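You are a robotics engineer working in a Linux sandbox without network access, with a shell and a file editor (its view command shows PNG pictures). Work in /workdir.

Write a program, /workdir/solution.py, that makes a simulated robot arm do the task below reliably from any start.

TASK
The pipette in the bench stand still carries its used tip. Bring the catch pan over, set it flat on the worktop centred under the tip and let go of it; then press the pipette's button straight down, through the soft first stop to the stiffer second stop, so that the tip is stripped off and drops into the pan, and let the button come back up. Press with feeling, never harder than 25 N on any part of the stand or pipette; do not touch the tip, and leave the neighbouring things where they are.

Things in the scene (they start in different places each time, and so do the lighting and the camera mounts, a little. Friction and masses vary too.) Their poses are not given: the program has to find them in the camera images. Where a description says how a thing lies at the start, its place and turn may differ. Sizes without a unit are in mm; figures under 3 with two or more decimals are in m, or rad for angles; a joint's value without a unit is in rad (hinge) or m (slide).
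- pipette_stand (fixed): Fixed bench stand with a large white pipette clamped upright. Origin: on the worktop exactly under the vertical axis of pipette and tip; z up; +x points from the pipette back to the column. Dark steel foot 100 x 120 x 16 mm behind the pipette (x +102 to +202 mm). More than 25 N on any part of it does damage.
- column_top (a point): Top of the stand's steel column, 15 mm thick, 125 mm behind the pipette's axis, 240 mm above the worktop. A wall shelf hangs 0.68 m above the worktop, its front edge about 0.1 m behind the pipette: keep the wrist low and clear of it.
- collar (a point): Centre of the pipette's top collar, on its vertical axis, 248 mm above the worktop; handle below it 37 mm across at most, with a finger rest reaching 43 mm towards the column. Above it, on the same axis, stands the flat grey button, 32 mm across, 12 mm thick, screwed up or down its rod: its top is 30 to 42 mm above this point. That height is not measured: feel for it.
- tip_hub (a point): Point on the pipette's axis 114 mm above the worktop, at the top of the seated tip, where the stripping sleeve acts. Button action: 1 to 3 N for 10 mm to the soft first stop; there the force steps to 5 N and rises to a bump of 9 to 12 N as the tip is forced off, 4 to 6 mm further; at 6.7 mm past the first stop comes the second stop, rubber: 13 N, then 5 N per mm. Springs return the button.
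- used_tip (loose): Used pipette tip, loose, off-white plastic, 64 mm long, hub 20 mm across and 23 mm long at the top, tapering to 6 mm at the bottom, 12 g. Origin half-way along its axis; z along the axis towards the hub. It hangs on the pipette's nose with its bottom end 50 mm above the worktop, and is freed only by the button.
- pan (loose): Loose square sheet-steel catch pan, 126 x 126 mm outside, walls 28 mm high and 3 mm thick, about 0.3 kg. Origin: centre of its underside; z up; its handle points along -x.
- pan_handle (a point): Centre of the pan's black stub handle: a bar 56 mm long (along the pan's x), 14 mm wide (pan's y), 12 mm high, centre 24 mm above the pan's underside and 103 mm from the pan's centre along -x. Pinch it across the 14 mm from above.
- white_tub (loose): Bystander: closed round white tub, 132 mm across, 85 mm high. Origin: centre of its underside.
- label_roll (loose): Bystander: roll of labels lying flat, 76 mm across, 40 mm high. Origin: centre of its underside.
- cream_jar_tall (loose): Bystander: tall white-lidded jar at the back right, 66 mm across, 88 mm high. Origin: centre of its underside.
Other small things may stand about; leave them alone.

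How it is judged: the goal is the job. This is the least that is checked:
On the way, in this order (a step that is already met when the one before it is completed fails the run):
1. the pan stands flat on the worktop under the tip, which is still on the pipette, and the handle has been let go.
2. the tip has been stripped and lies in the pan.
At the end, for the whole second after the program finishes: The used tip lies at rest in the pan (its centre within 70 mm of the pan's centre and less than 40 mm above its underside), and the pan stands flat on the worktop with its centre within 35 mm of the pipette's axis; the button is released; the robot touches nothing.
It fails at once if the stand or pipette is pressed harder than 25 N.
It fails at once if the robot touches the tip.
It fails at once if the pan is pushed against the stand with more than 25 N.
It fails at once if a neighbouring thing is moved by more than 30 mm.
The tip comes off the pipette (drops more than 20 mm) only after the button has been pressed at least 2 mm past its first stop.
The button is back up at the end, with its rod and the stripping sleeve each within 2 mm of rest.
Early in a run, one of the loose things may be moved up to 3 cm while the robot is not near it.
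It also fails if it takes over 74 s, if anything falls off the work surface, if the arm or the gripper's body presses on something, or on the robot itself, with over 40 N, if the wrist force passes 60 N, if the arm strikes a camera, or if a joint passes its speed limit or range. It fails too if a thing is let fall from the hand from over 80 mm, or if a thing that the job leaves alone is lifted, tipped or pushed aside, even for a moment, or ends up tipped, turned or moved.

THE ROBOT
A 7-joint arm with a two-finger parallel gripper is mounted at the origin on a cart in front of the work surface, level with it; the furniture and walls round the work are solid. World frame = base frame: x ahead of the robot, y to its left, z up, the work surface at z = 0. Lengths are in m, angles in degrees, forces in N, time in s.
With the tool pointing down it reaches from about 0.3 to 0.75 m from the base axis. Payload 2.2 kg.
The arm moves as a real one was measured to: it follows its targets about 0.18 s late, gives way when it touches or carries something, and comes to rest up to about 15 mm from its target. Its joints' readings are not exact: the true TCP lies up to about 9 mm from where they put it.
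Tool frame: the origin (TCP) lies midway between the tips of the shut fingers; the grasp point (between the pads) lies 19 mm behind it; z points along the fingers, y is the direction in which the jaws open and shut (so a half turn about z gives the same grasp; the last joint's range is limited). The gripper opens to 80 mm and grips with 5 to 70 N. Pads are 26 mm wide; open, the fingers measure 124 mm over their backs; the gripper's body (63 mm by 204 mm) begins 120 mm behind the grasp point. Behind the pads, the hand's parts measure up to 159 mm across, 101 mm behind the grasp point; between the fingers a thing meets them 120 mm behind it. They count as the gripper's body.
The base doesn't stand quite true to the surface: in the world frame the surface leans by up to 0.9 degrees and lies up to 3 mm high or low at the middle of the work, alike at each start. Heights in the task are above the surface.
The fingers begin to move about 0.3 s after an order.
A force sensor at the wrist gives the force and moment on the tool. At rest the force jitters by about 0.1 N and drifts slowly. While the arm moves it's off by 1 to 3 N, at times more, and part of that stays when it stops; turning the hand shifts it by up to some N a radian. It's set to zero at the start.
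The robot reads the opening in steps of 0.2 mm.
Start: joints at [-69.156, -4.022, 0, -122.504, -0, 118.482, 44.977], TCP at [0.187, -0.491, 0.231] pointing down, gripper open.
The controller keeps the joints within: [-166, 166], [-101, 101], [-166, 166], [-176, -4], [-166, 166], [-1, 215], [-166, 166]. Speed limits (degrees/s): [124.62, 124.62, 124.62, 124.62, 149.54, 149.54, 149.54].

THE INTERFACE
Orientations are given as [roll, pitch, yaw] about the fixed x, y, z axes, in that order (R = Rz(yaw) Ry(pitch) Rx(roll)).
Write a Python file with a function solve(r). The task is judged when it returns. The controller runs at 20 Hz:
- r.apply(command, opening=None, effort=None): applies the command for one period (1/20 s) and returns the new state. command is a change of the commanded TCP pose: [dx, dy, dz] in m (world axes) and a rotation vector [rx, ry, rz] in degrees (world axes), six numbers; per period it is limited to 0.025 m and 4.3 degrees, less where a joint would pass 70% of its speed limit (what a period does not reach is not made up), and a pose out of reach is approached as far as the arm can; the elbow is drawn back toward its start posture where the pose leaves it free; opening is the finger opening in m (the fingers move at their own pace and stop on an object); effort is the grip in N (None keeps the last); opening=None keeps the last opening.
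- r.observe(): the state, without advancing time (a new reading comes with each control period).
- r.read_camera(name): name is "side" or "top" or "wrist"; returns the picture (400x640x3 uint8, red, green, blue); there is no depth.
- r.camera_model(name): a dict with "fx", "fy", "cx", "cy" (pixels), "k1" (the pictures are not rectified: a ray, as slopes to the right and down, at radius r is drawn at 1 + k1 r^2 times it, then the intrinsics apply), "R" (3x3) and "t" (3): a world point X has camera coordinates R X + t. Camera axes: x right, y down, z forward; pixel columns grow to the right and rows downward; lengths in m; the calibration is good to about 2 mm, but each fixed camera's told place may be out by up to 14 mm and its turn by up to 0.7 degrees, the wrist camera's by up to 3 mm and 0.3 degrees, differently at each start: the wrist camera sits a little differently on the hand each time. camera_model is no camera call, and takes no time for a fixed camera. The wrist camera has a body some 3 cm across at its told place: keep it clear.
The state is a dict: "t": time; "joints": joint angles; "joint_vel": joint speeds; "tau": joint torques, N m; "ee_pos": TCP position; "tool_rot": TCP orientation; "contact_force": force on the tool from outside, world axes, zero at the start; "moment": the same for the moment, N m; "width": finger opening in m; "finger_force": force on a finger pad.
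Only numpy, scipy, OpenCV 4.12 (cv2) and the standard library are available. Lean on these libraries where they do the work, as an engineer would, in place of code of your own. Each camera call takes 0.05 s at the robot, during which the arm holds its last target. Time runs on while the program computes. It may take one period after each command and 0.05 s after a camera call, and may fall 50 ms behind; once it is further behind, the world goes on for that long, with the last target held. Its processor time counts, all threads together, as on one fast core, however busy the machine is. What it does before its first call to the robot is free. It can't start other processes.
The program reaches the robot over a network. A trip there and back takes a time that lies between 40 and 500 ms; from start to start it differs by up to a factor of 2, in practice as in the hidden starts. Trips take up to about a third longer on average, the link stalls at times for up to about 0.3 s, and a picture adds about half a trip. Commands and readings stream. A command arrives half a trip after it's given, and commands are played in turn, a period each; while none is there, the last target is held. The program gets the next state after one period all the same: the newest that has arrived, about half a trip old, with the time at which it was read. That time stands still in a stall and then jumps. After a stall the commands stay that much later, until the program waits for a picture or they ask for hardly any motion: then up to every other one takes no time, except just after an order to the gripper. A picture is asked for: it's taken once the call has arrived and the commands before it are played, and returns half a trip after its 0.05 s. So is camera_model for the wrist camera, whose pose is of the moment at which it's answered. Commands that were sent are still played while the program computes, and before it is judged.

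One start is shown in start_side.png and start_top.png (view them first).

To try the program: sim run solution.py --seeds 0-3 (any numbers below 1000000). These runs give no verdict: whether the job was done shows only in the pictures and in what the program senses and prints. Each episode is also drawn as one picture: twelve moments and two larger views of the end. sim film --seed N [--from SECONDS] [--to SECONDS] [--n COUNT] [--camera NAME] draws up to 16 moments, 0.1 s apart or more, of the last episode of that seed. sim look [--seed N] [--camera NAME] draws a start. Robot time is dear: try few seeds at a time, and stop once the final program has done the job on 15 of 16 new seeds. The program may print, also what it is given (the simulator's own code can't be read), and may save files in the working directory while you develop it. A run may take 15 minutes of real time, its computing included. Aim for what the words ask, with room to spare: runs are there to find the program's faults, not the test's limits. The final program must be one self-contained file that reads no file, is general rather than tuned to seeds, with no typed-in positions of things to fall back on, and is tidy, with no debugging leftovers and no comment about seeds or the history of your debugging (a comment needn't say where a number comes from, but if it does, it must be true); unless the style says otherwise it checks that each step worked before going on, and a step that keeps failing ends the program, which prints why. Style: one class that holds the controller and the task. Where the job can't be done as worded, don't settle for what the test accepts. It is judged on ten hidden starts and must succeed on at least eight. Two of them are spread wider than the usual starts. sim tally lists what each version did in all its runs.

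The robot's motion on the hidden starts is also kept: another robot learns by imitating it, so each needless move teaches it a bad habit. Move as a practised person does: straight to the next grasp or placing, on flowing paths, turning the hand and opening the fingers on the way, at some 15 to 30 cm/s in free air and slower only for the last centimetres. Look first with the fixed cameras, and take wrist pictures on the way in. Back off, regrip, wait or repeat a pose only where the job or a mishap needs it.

View /workdir/start_side.png

View /workdir/start_top.png

```bash
cd /workdir; ls -la; sim --help; sim run --help; sim film --help; sim look --help; nproc; python3 -c "import cv2,scipy,numpy;print(cv2.__version__,scipy.__version__,numpy.__version__)"
```

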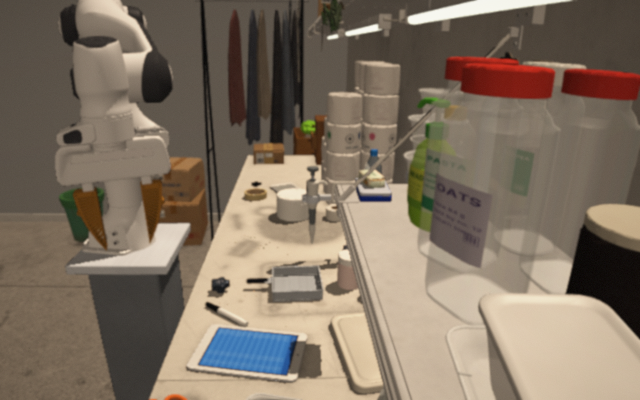

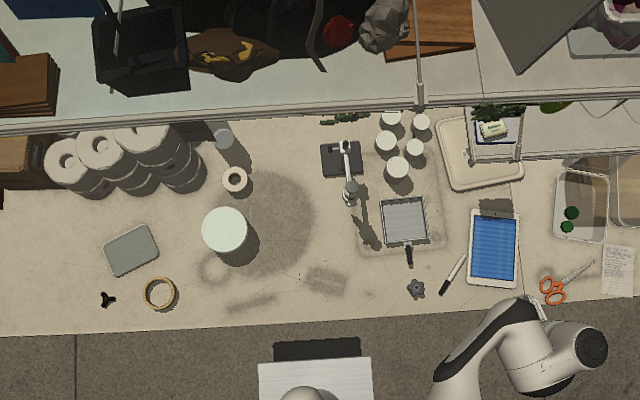

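```text
total 772
drwxr-xr-x  3 agent agent   4096 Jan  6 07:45 .
drwxr-xr-x 23 root  root    4096 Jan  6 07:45 ..
drwxr-xr-x  2 agent agent   4096 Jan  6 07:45 pics
-rw-r--r--  1 agent agent 339838 Jan  1  1970 start_side.png
-rw-r--r--  1 agent agent 434463 Jan  1  1970 start_top.png
usage: sim [-h] {run,look,film,tally} ...

positional arguments:
  {run,look,film,tally}

options:
  -h, --help            show this help message and exit
usage: sim run [-h] [--seeds SEEDS] [--film] program

positional arguments:
  program

options:
  -h, --help     show this help message and exit
  --seeds SEEDS
  --film
usage: sim film [-h] [--seed SEED] [--from START] [--to STOP] [--n N]
                [--camera CAMERA]

options:
  -h, --help       show this help message and exit
  --seed SEED
  --from START
  --to STOP
  --n N
  --camera CAMERA
usage: sim look [-h] [--seed SEED] [--camera CAMERA]

options:
  -h, --help       show this help message and exit
  --seed SEED
  --camera CAMERA
4
4.12.0 1.16.1 2.3.5
```

```bash
cd /workdir; for s in 0 1 2 3 4 5; do sim look --seed $s; done; sim look --seed 0 --camera wrist; ls pics; sim tally
```

```text
picture: /workdir/pics/look_1.png
picture: /workdir/pics/look_2.png
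picture: /workdir/pics/look_3.png
picture: /workdir/pics/look_4.png
picture: /workdir/pics/look_5.png
picture: /workdir/pics/look_6.png
picture: /workdir/pics/look_7.png
look_1.png
look_2.png
look_3.png
look_4.png
look_5.png
look_6.png
look_7.png
no runs yet
```

```bash
cd /workdir; python3 -c "
import cv2,numpy as np
I=[cv2.imread(f'pics/look_{i}.png') for i in range(1,8)]
print([i.shape for i in I])
"
```

View /workdir/pics/look_1.png

View /workdir/pics/look_7.png

```text
[(400, 640, 3), (400, 640, 3), (400, 640, 3), (400, 640, 3), (400, 640, 3), (400, 640, 3), (400, 640, 3)]
```

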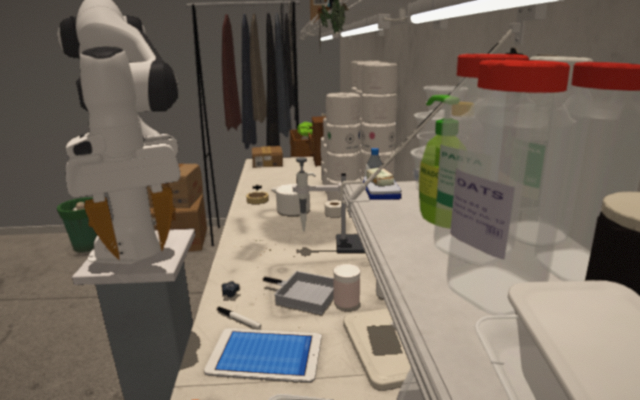

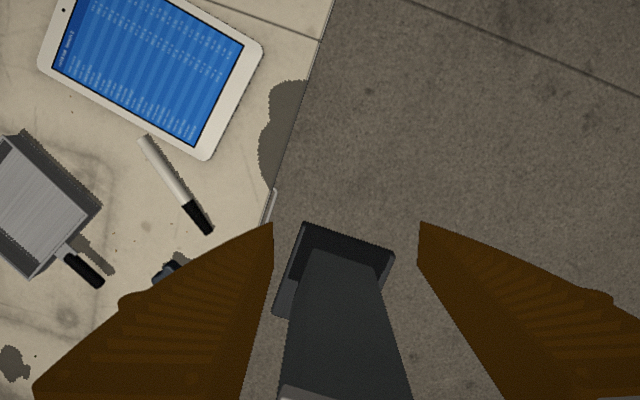

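```bash
cd /workdir; for s in 0 1 2 3 4 5 6 7 8 9 10 11; do sim look --seed $s --camera top; done
cat > probe.py <<'E'
import numpy as np, cv2, pickle, time
def solve(r):
    d={}
    print(r.observe())
    for n in ['top','side','wrist']:
        d[n]=(r.read_camera(n), r.camera_model(n)); print(n,d[n][1], r.observe()['t'])
    d['s']=r.observe()
    pickle.dump(d,open('probe_%d.pkl'%int(time.time()*1000),'wb'))
    print([a for a in dir(r) if a[0]!='_'])
E
sim run probe.py --seeds 0; ls . pics
python3 -c "
import cv2,numpy as np
I=[cv2.resize(cv2.imread(f'pics/look_{i}.png')[90:330,240:540],None,fx=1.6,fy=1.6,interpolation=cv2.INTER_CUBIC) for i in range(8,20)]
cv2.imwrite('m.png',np.vstack([np.hstack(I[k:k+4]) for k in (0,4,8)]))
"
```

View /workdir/m.png

```text
picture: /workdir/pics/look_8.png
picture: /workdir/pics/look_9.png
picture: /workdir/pics/look_10.png
picture: /workdir/pics/look_11.png
picture: /workdir/pics/look_12.png
picture: /workdir/pics/look_13.png
picture: /workdir/pics/look_14.png
picture: /workdir/pics/look_15.png
picture: /workdir/pics/look_16.png
picture: /workdir/pics/look_17.png
picture: /workdir/pics/look_18.png
picture: /workdir/pics/look_19.png
seed 0: ran (1.67 s)
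  peaks (forces smoothed over 0.04 s; joint_speed as a share of its limit): {'wrist_N': 0.07, 'joint_speed': 0.0}
  printed:
    {'t': 0.0, 'joints': array([-6.91562645e+01, -4.09560106e+00,  6.26355355e-04, -1.22467090e+02,
           -6.24350584e-06,  1.18475307e+02,  4.49776628e+01]), 'joint_vel': array([-0.07618799, -0.02192605, -0.07637744, -0.05469323,  0.02175518,
            0.10885632,  0.01375277]), 'tau': array([  0.15594727, -27.46753591,   0.11708857,  22.4283539 ,
             0.56763806,   2.33490228,   0.18746092]), 'ee_pos': array([ 0.1869408 , -0.49097998,  0.23206414]), 'tool_rot': array([ 1.79999951e+02, -1.03817511e-01, -6.91561126e+01]), 'contact_force': array([0., 0., 0.]), 'moment': array([-0.00324891, -0.00210151, -0.00488687]), 'finger_force': 0.0, 'width': 0.08041}
    top {'fx': 536.1352075182942, 'fy': 536.1352075182942, 'cx': 318.45457253571914, 'cy': 193.89730947074816, 'k1': -0.09764596785613883, 'R': array([[-0.00930261, -0.99994777,  0.00423195],
           [-0.97806694,  0.00821821, -0.20812863],
           [ 0.20808298, -0.00607527, -0.97809231]]), 't': array([-0.01751189,  0.62766651,  1.46364251])} 0.0917
    side {'fx': 431.9169855149623, 'fy': 431.9169855149623, 'cx': 319.61219159989736, 'cy': 198.67922216793005, 'k1': -0.09008422729003747, 'R': array([[ 0.99627506, -0.0800283 , -0.03211648],
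           [-0.05695505, -0.33103906, -0.94189663],
           [ 0.06474658,  0.94021732, -0.33436398]]), 't': array([-0.57930239,  0.1723927 ,  1.36830125])} 0.2083
    wrist {'fx': 353.1529054521265, 'fy': 353.1529054521265, 'cx': 316.55672518390736, 'cy': 197.1134912882697, 'k1': -0.04361643665553006, 'R': array([[-9.34217073e-01, -3.56703765e-01, -9.40606058e-04],
           [-3.47177065e-01,  9.08654664e-01,  2.31980146e-01],
           [-8.18935052e-02,  2.17046370e-01, -9.72720066e-01]]), 't': array([0.01633577, 0.48138522, 0.54375509])} 0.3583
    ['Unreachable', 'apply', 'camera_model', 'observe', 'read_camera']
1 run
.:
pics
probe.py
probe_1799221662410.pkl
start_side.png
start_top.png

pics:
look_1.png
look_10.png
look_11.png
look_12.png
look_13.png
look_14.png
look_15.png
look_16.png
look_17.png
look_18.png
look_19.png
look_2.png
look_3.png
look_4.png
look_5.png
look_6.png
look_7.png
look_8.png
look_9.png
```

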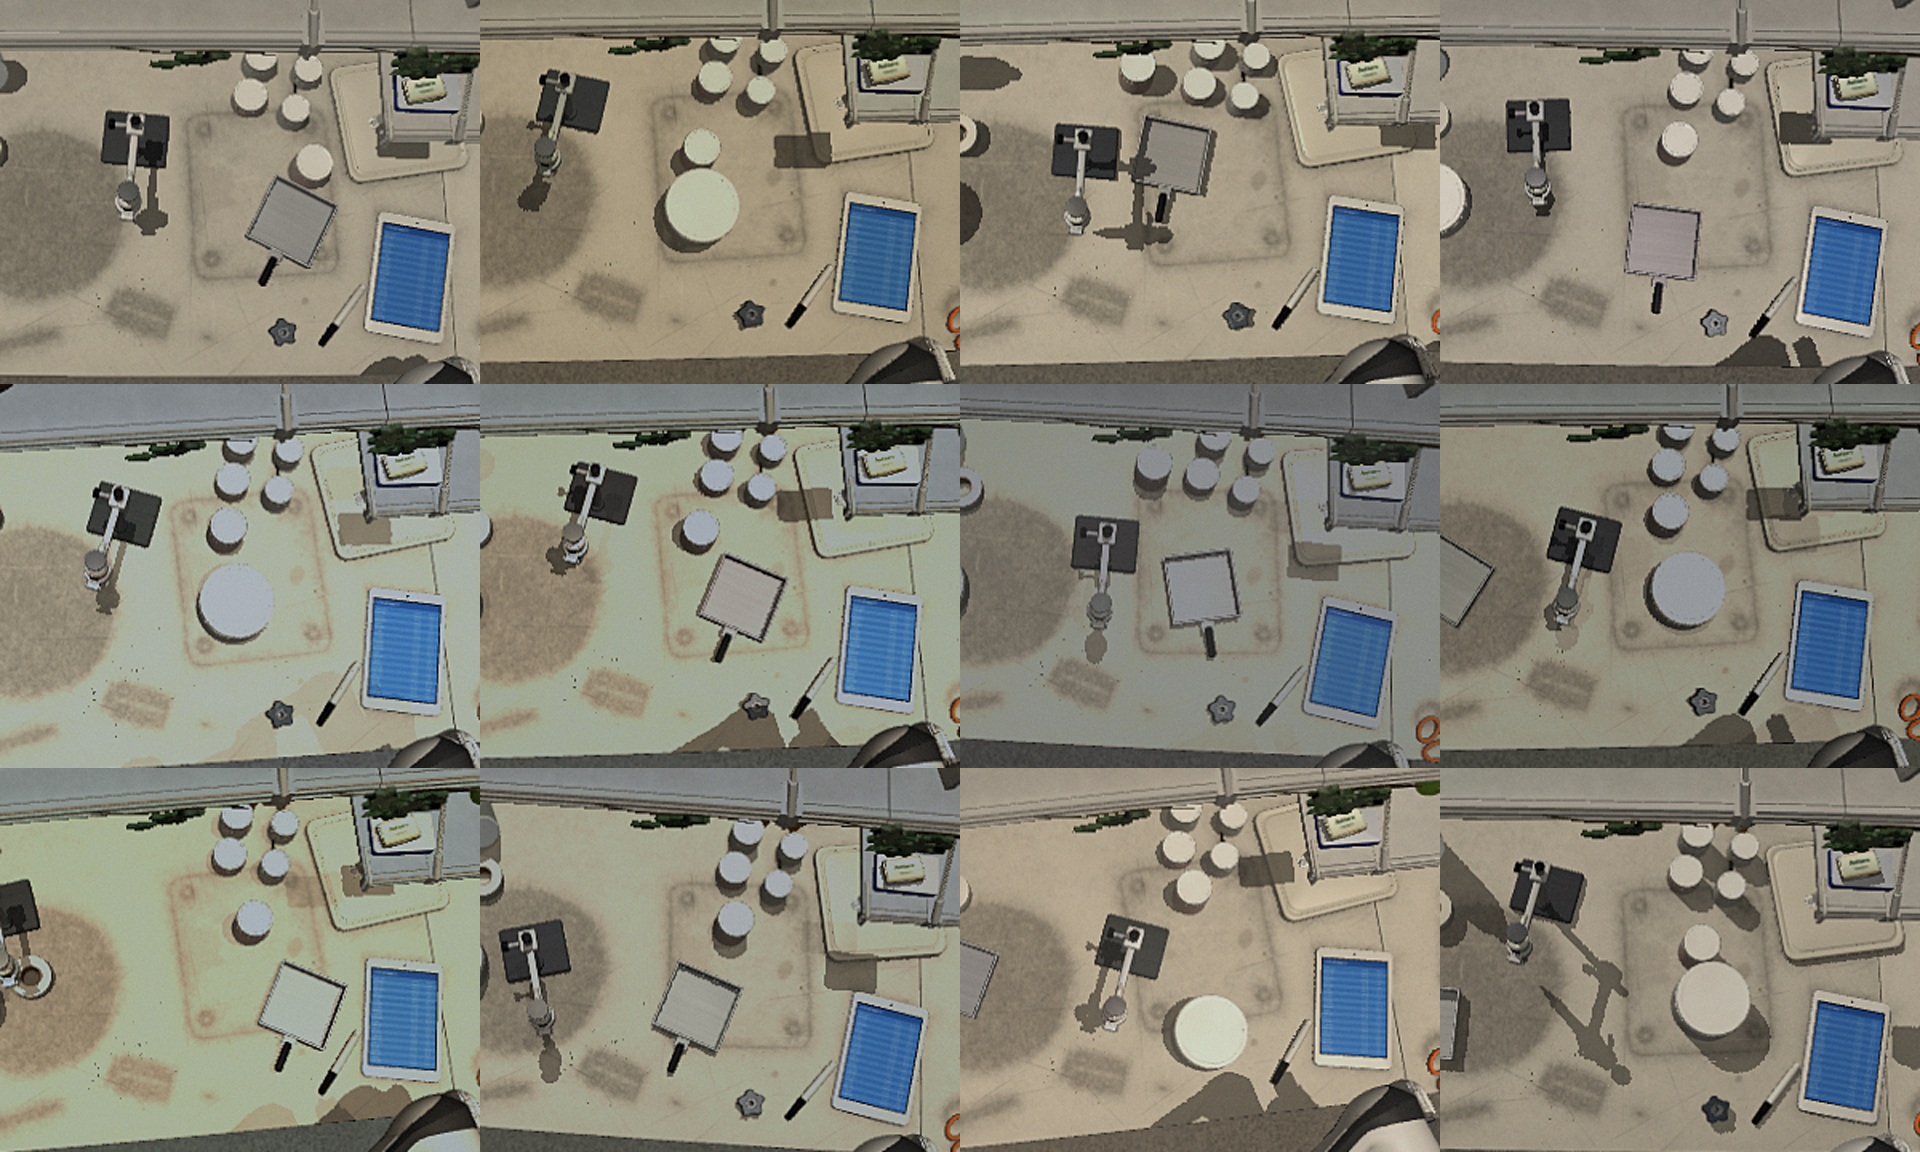

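```bash
cd /workdir; mkdir -p looks; for s in $(seq 0 47); do f=$(sim look --seed $s --camera top | cut -d' ' -f2); mv $f looks/top_$s.png; done
python3 -c "
import cv2,numpy as np
for p in range(2):
  I=[cv2.putText(cv2.imread(f'looks/top_{i}.png')[90:340,110:510].copy(),str(i),(5,20),0,.7,(0,0,255),2) for i in range(24*p,24*p+24)]
  cv2.imwrite(f'm{p}.png',np.vstack([np.hstack(I[k:k+4]) for k in range(0,24,4)]))
"
```

View /workdir/m0.png

View /workdir/m1.png

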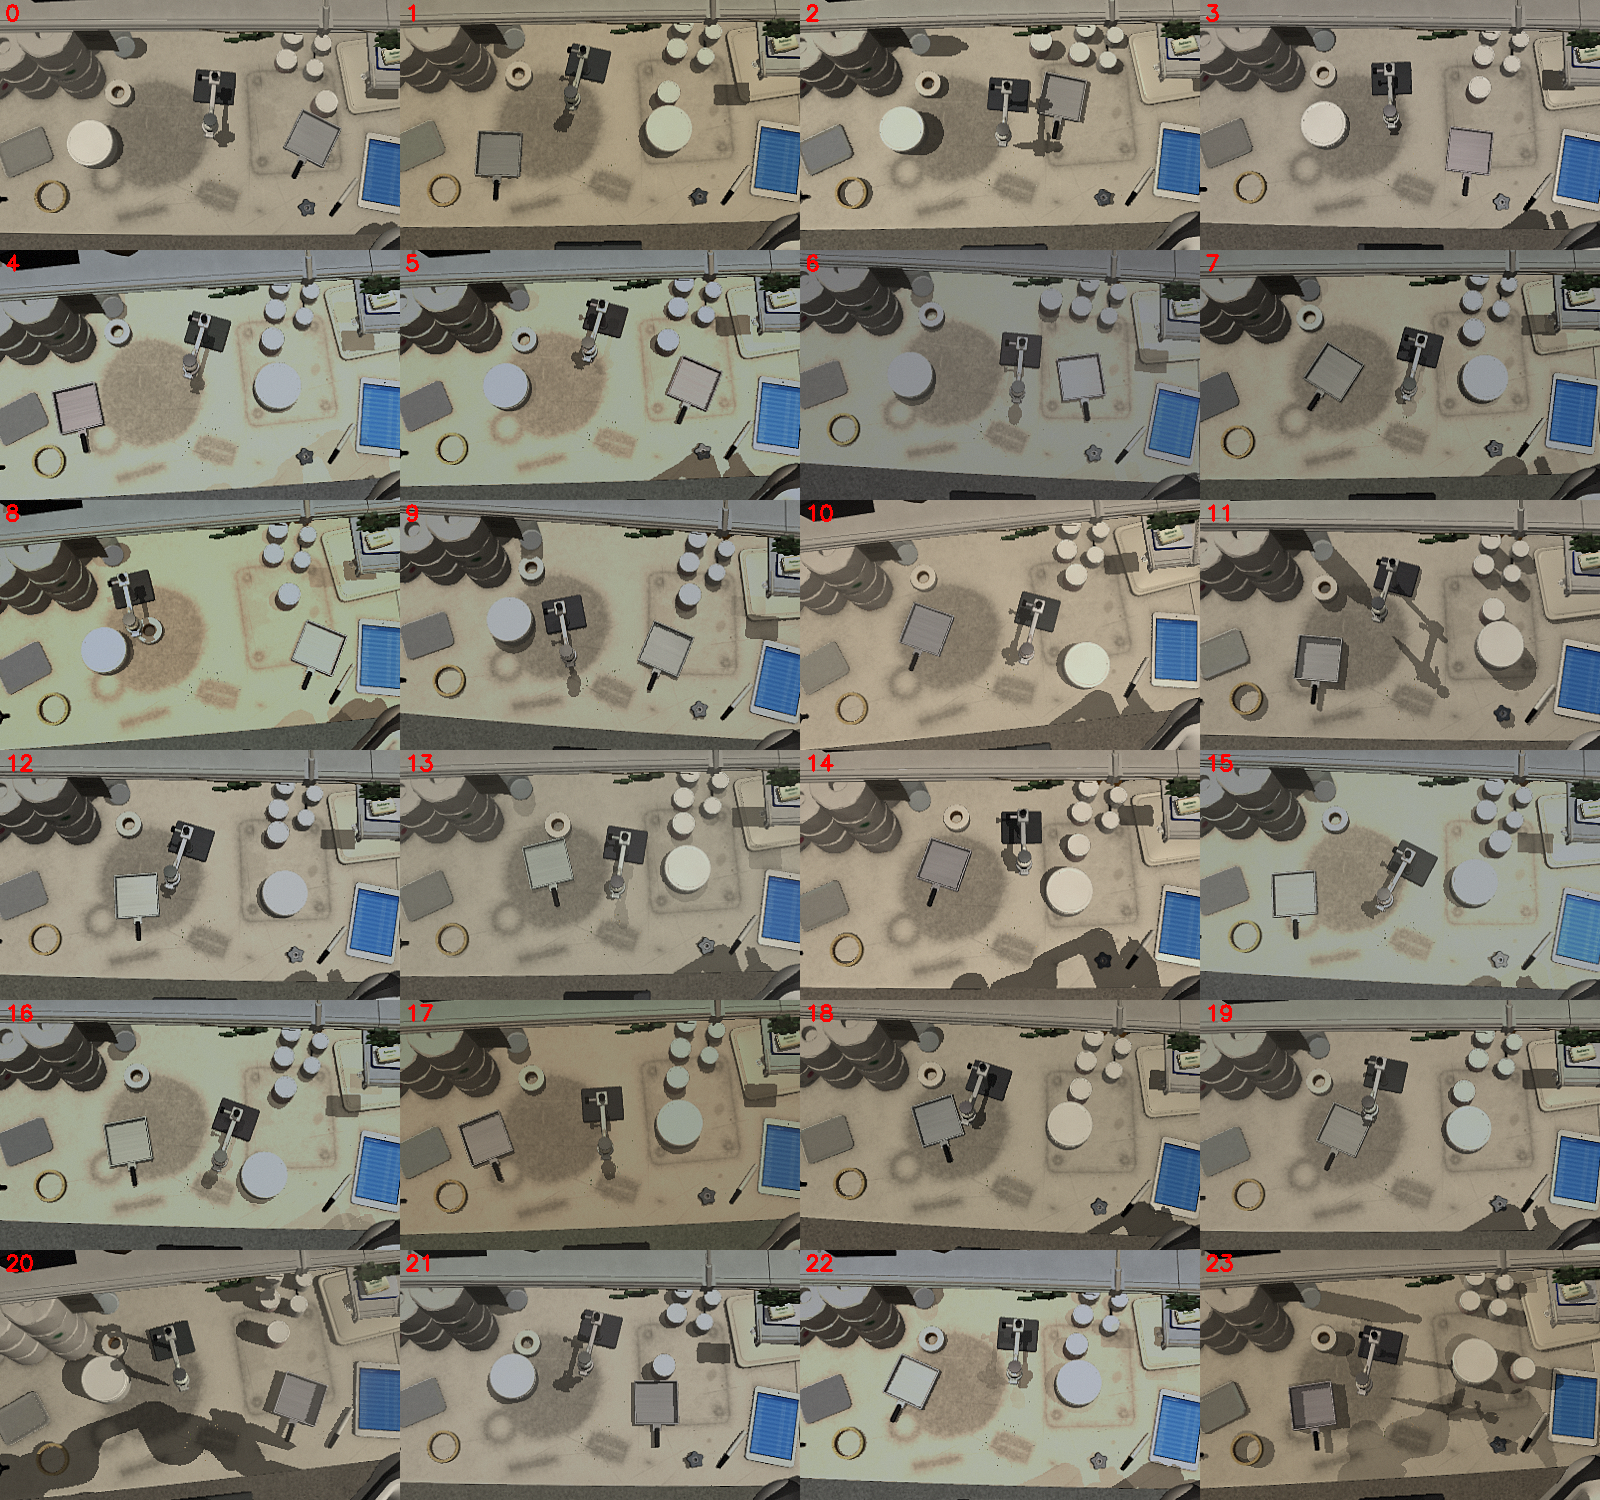

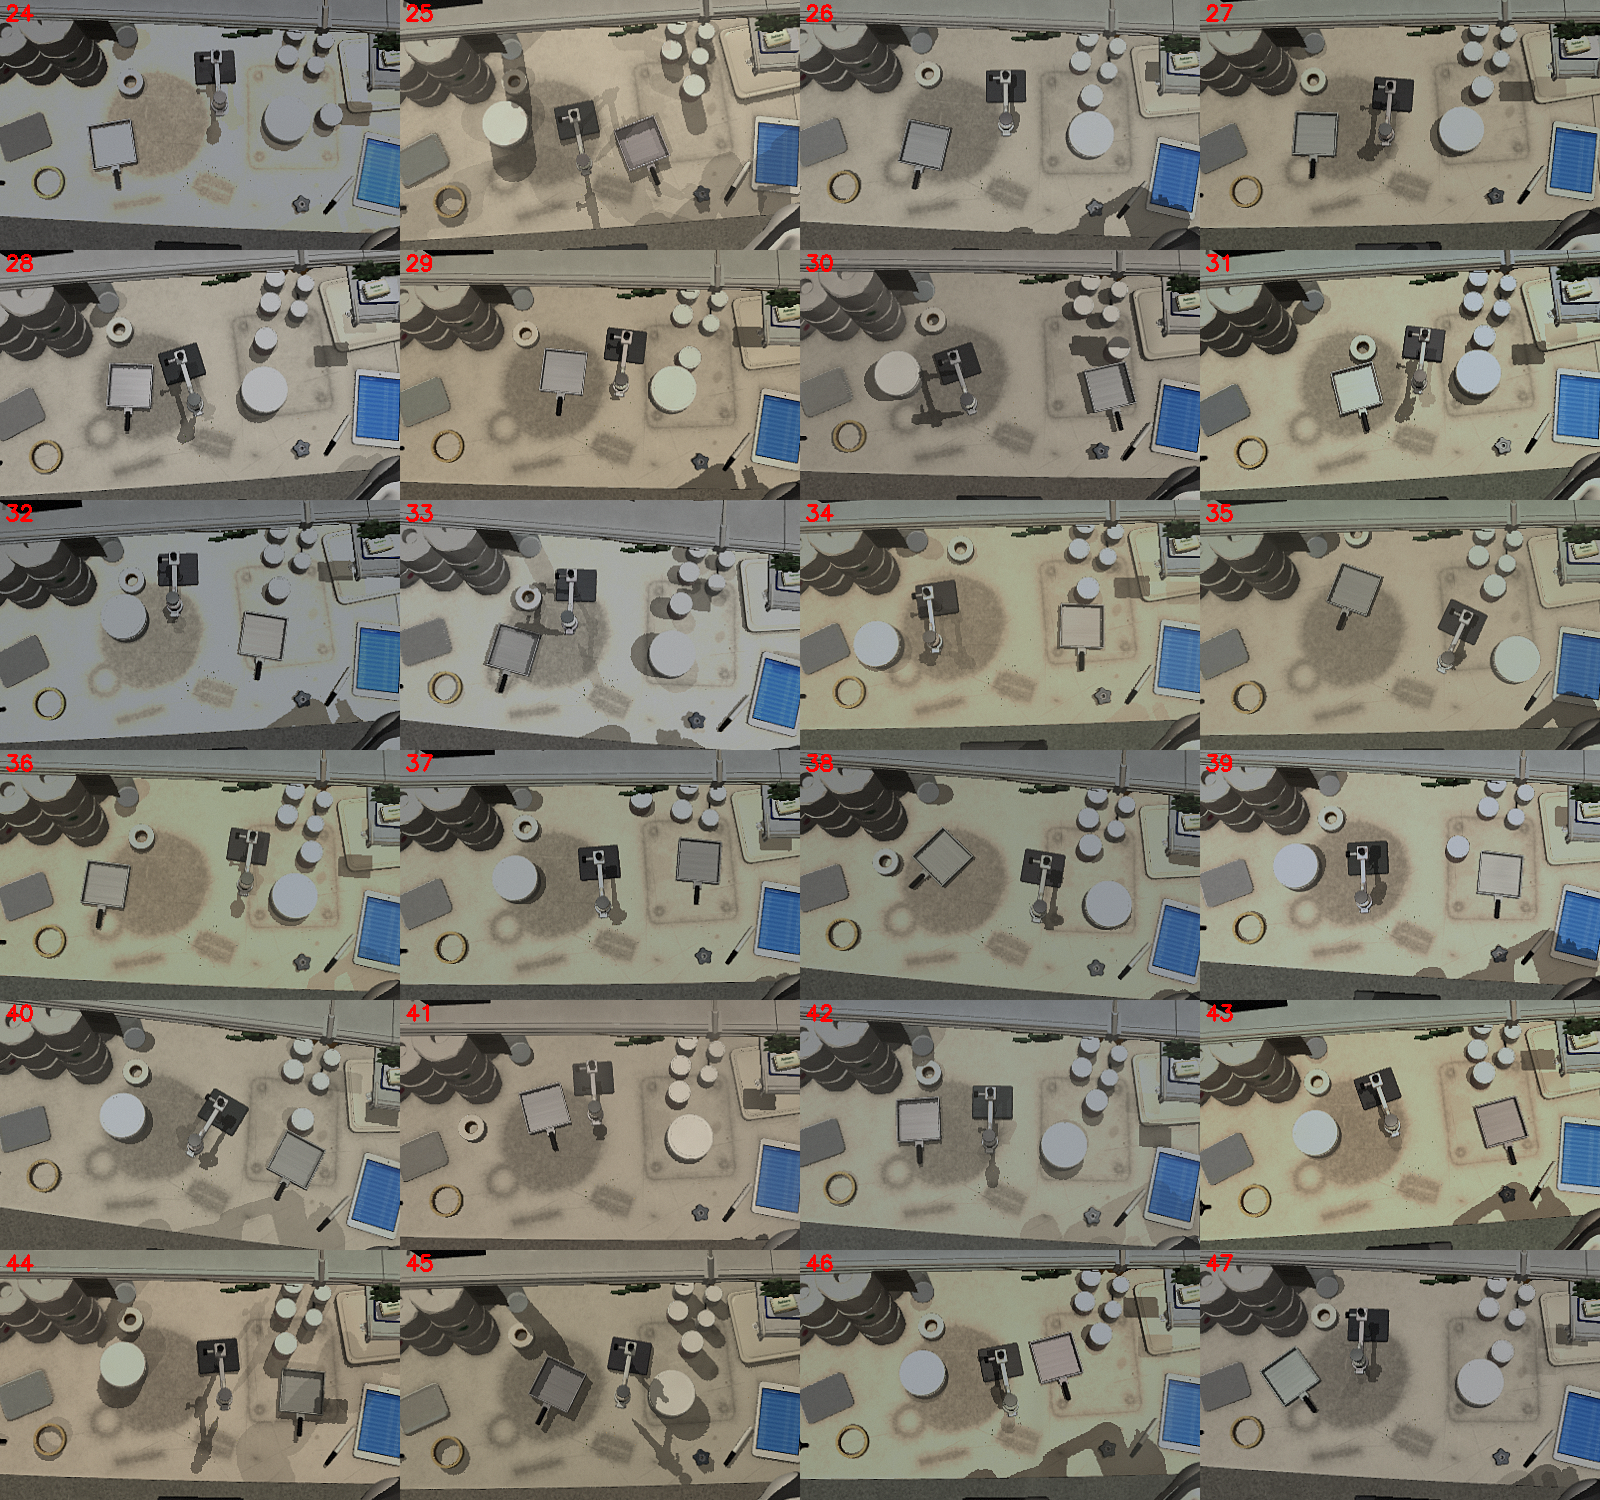

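```bash
cd /workdir; mv probe_*.pkl probe0.pkl; cat > dev.py <<'E'
import numpy as np, cv2, pickle
def proj(m,X):
    X=np.asarray(X,float); c=X@m['R'].T+m['t']; u=c[...,:2]/c[...,2:]
    u=u*(1+m['k1']*(u**2).sum(-1,keepdims=True)); return u*[m['fx'],m['fy']]+[m['cx'],m['cy']]
def ray(m,p):
    d=(np.asarray(p,float)-[m['cx'],m['cy']])/[m['fx'],m['fy']]; u=d.copy()
    for i in range(10): u=d/(1+m['k1']*(u**2).sum(-1,keepdims=True))
    return -m['R'].T@m['t'], np.concatenate([u,np.ones(u.shape[:-1]+(1,))],-1)@m['R']
def back(m,p,z):
    o,d=ray(m,p); return o+d*((z-o[2])/d[...,2:])
def ortho(img,m,z,x0=.25,x1=.85,y0=-.5,y1=.5,s=.001):
    xs=np.arange(x1,x0,-s); ys=np.arange(y1,y0,-s); X,Y=np.meshgrid(xs,ys,indexing='ij')
    p=proj(m,np.stack([X,Y,0*X+z],-1)).astype(np.float32); return cv2.remap(img,p[...,0],p[...,1],cv2.INTER_CUBIC)
E
python3 -c "
from dev import *
d=pickle.load(open('probe0.pkl','rb')); im,m=d['top']
print(-m['R'].T@m['t'], -d['side'][1]['R'].T@d['side'][1]['t'])
print('button',back(m,[320,213],.284),'col',back(m,[325,166],.24),'handle',back(m,[407,260],.03),'pan',back(m,[422,228],.028))
cv2.imwrite('m.png',ortho(im,m,0,s=.0007)[...,::-1])
"
```

View /workdir/m.png

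```text
[ 0.30917786 -0.01377724  1.56228696] [ 0.49837034 -1.27579241  0.6012816 ]
button [ 0.53383923 -0.02501681  0.284     ] col [ 0.66309239 -0.03936193  0.24      ] handle [ 0.43968881 -0.27481701  0.03      ] pan [ 0.5319277  -0.32272527  0.028     ]
```

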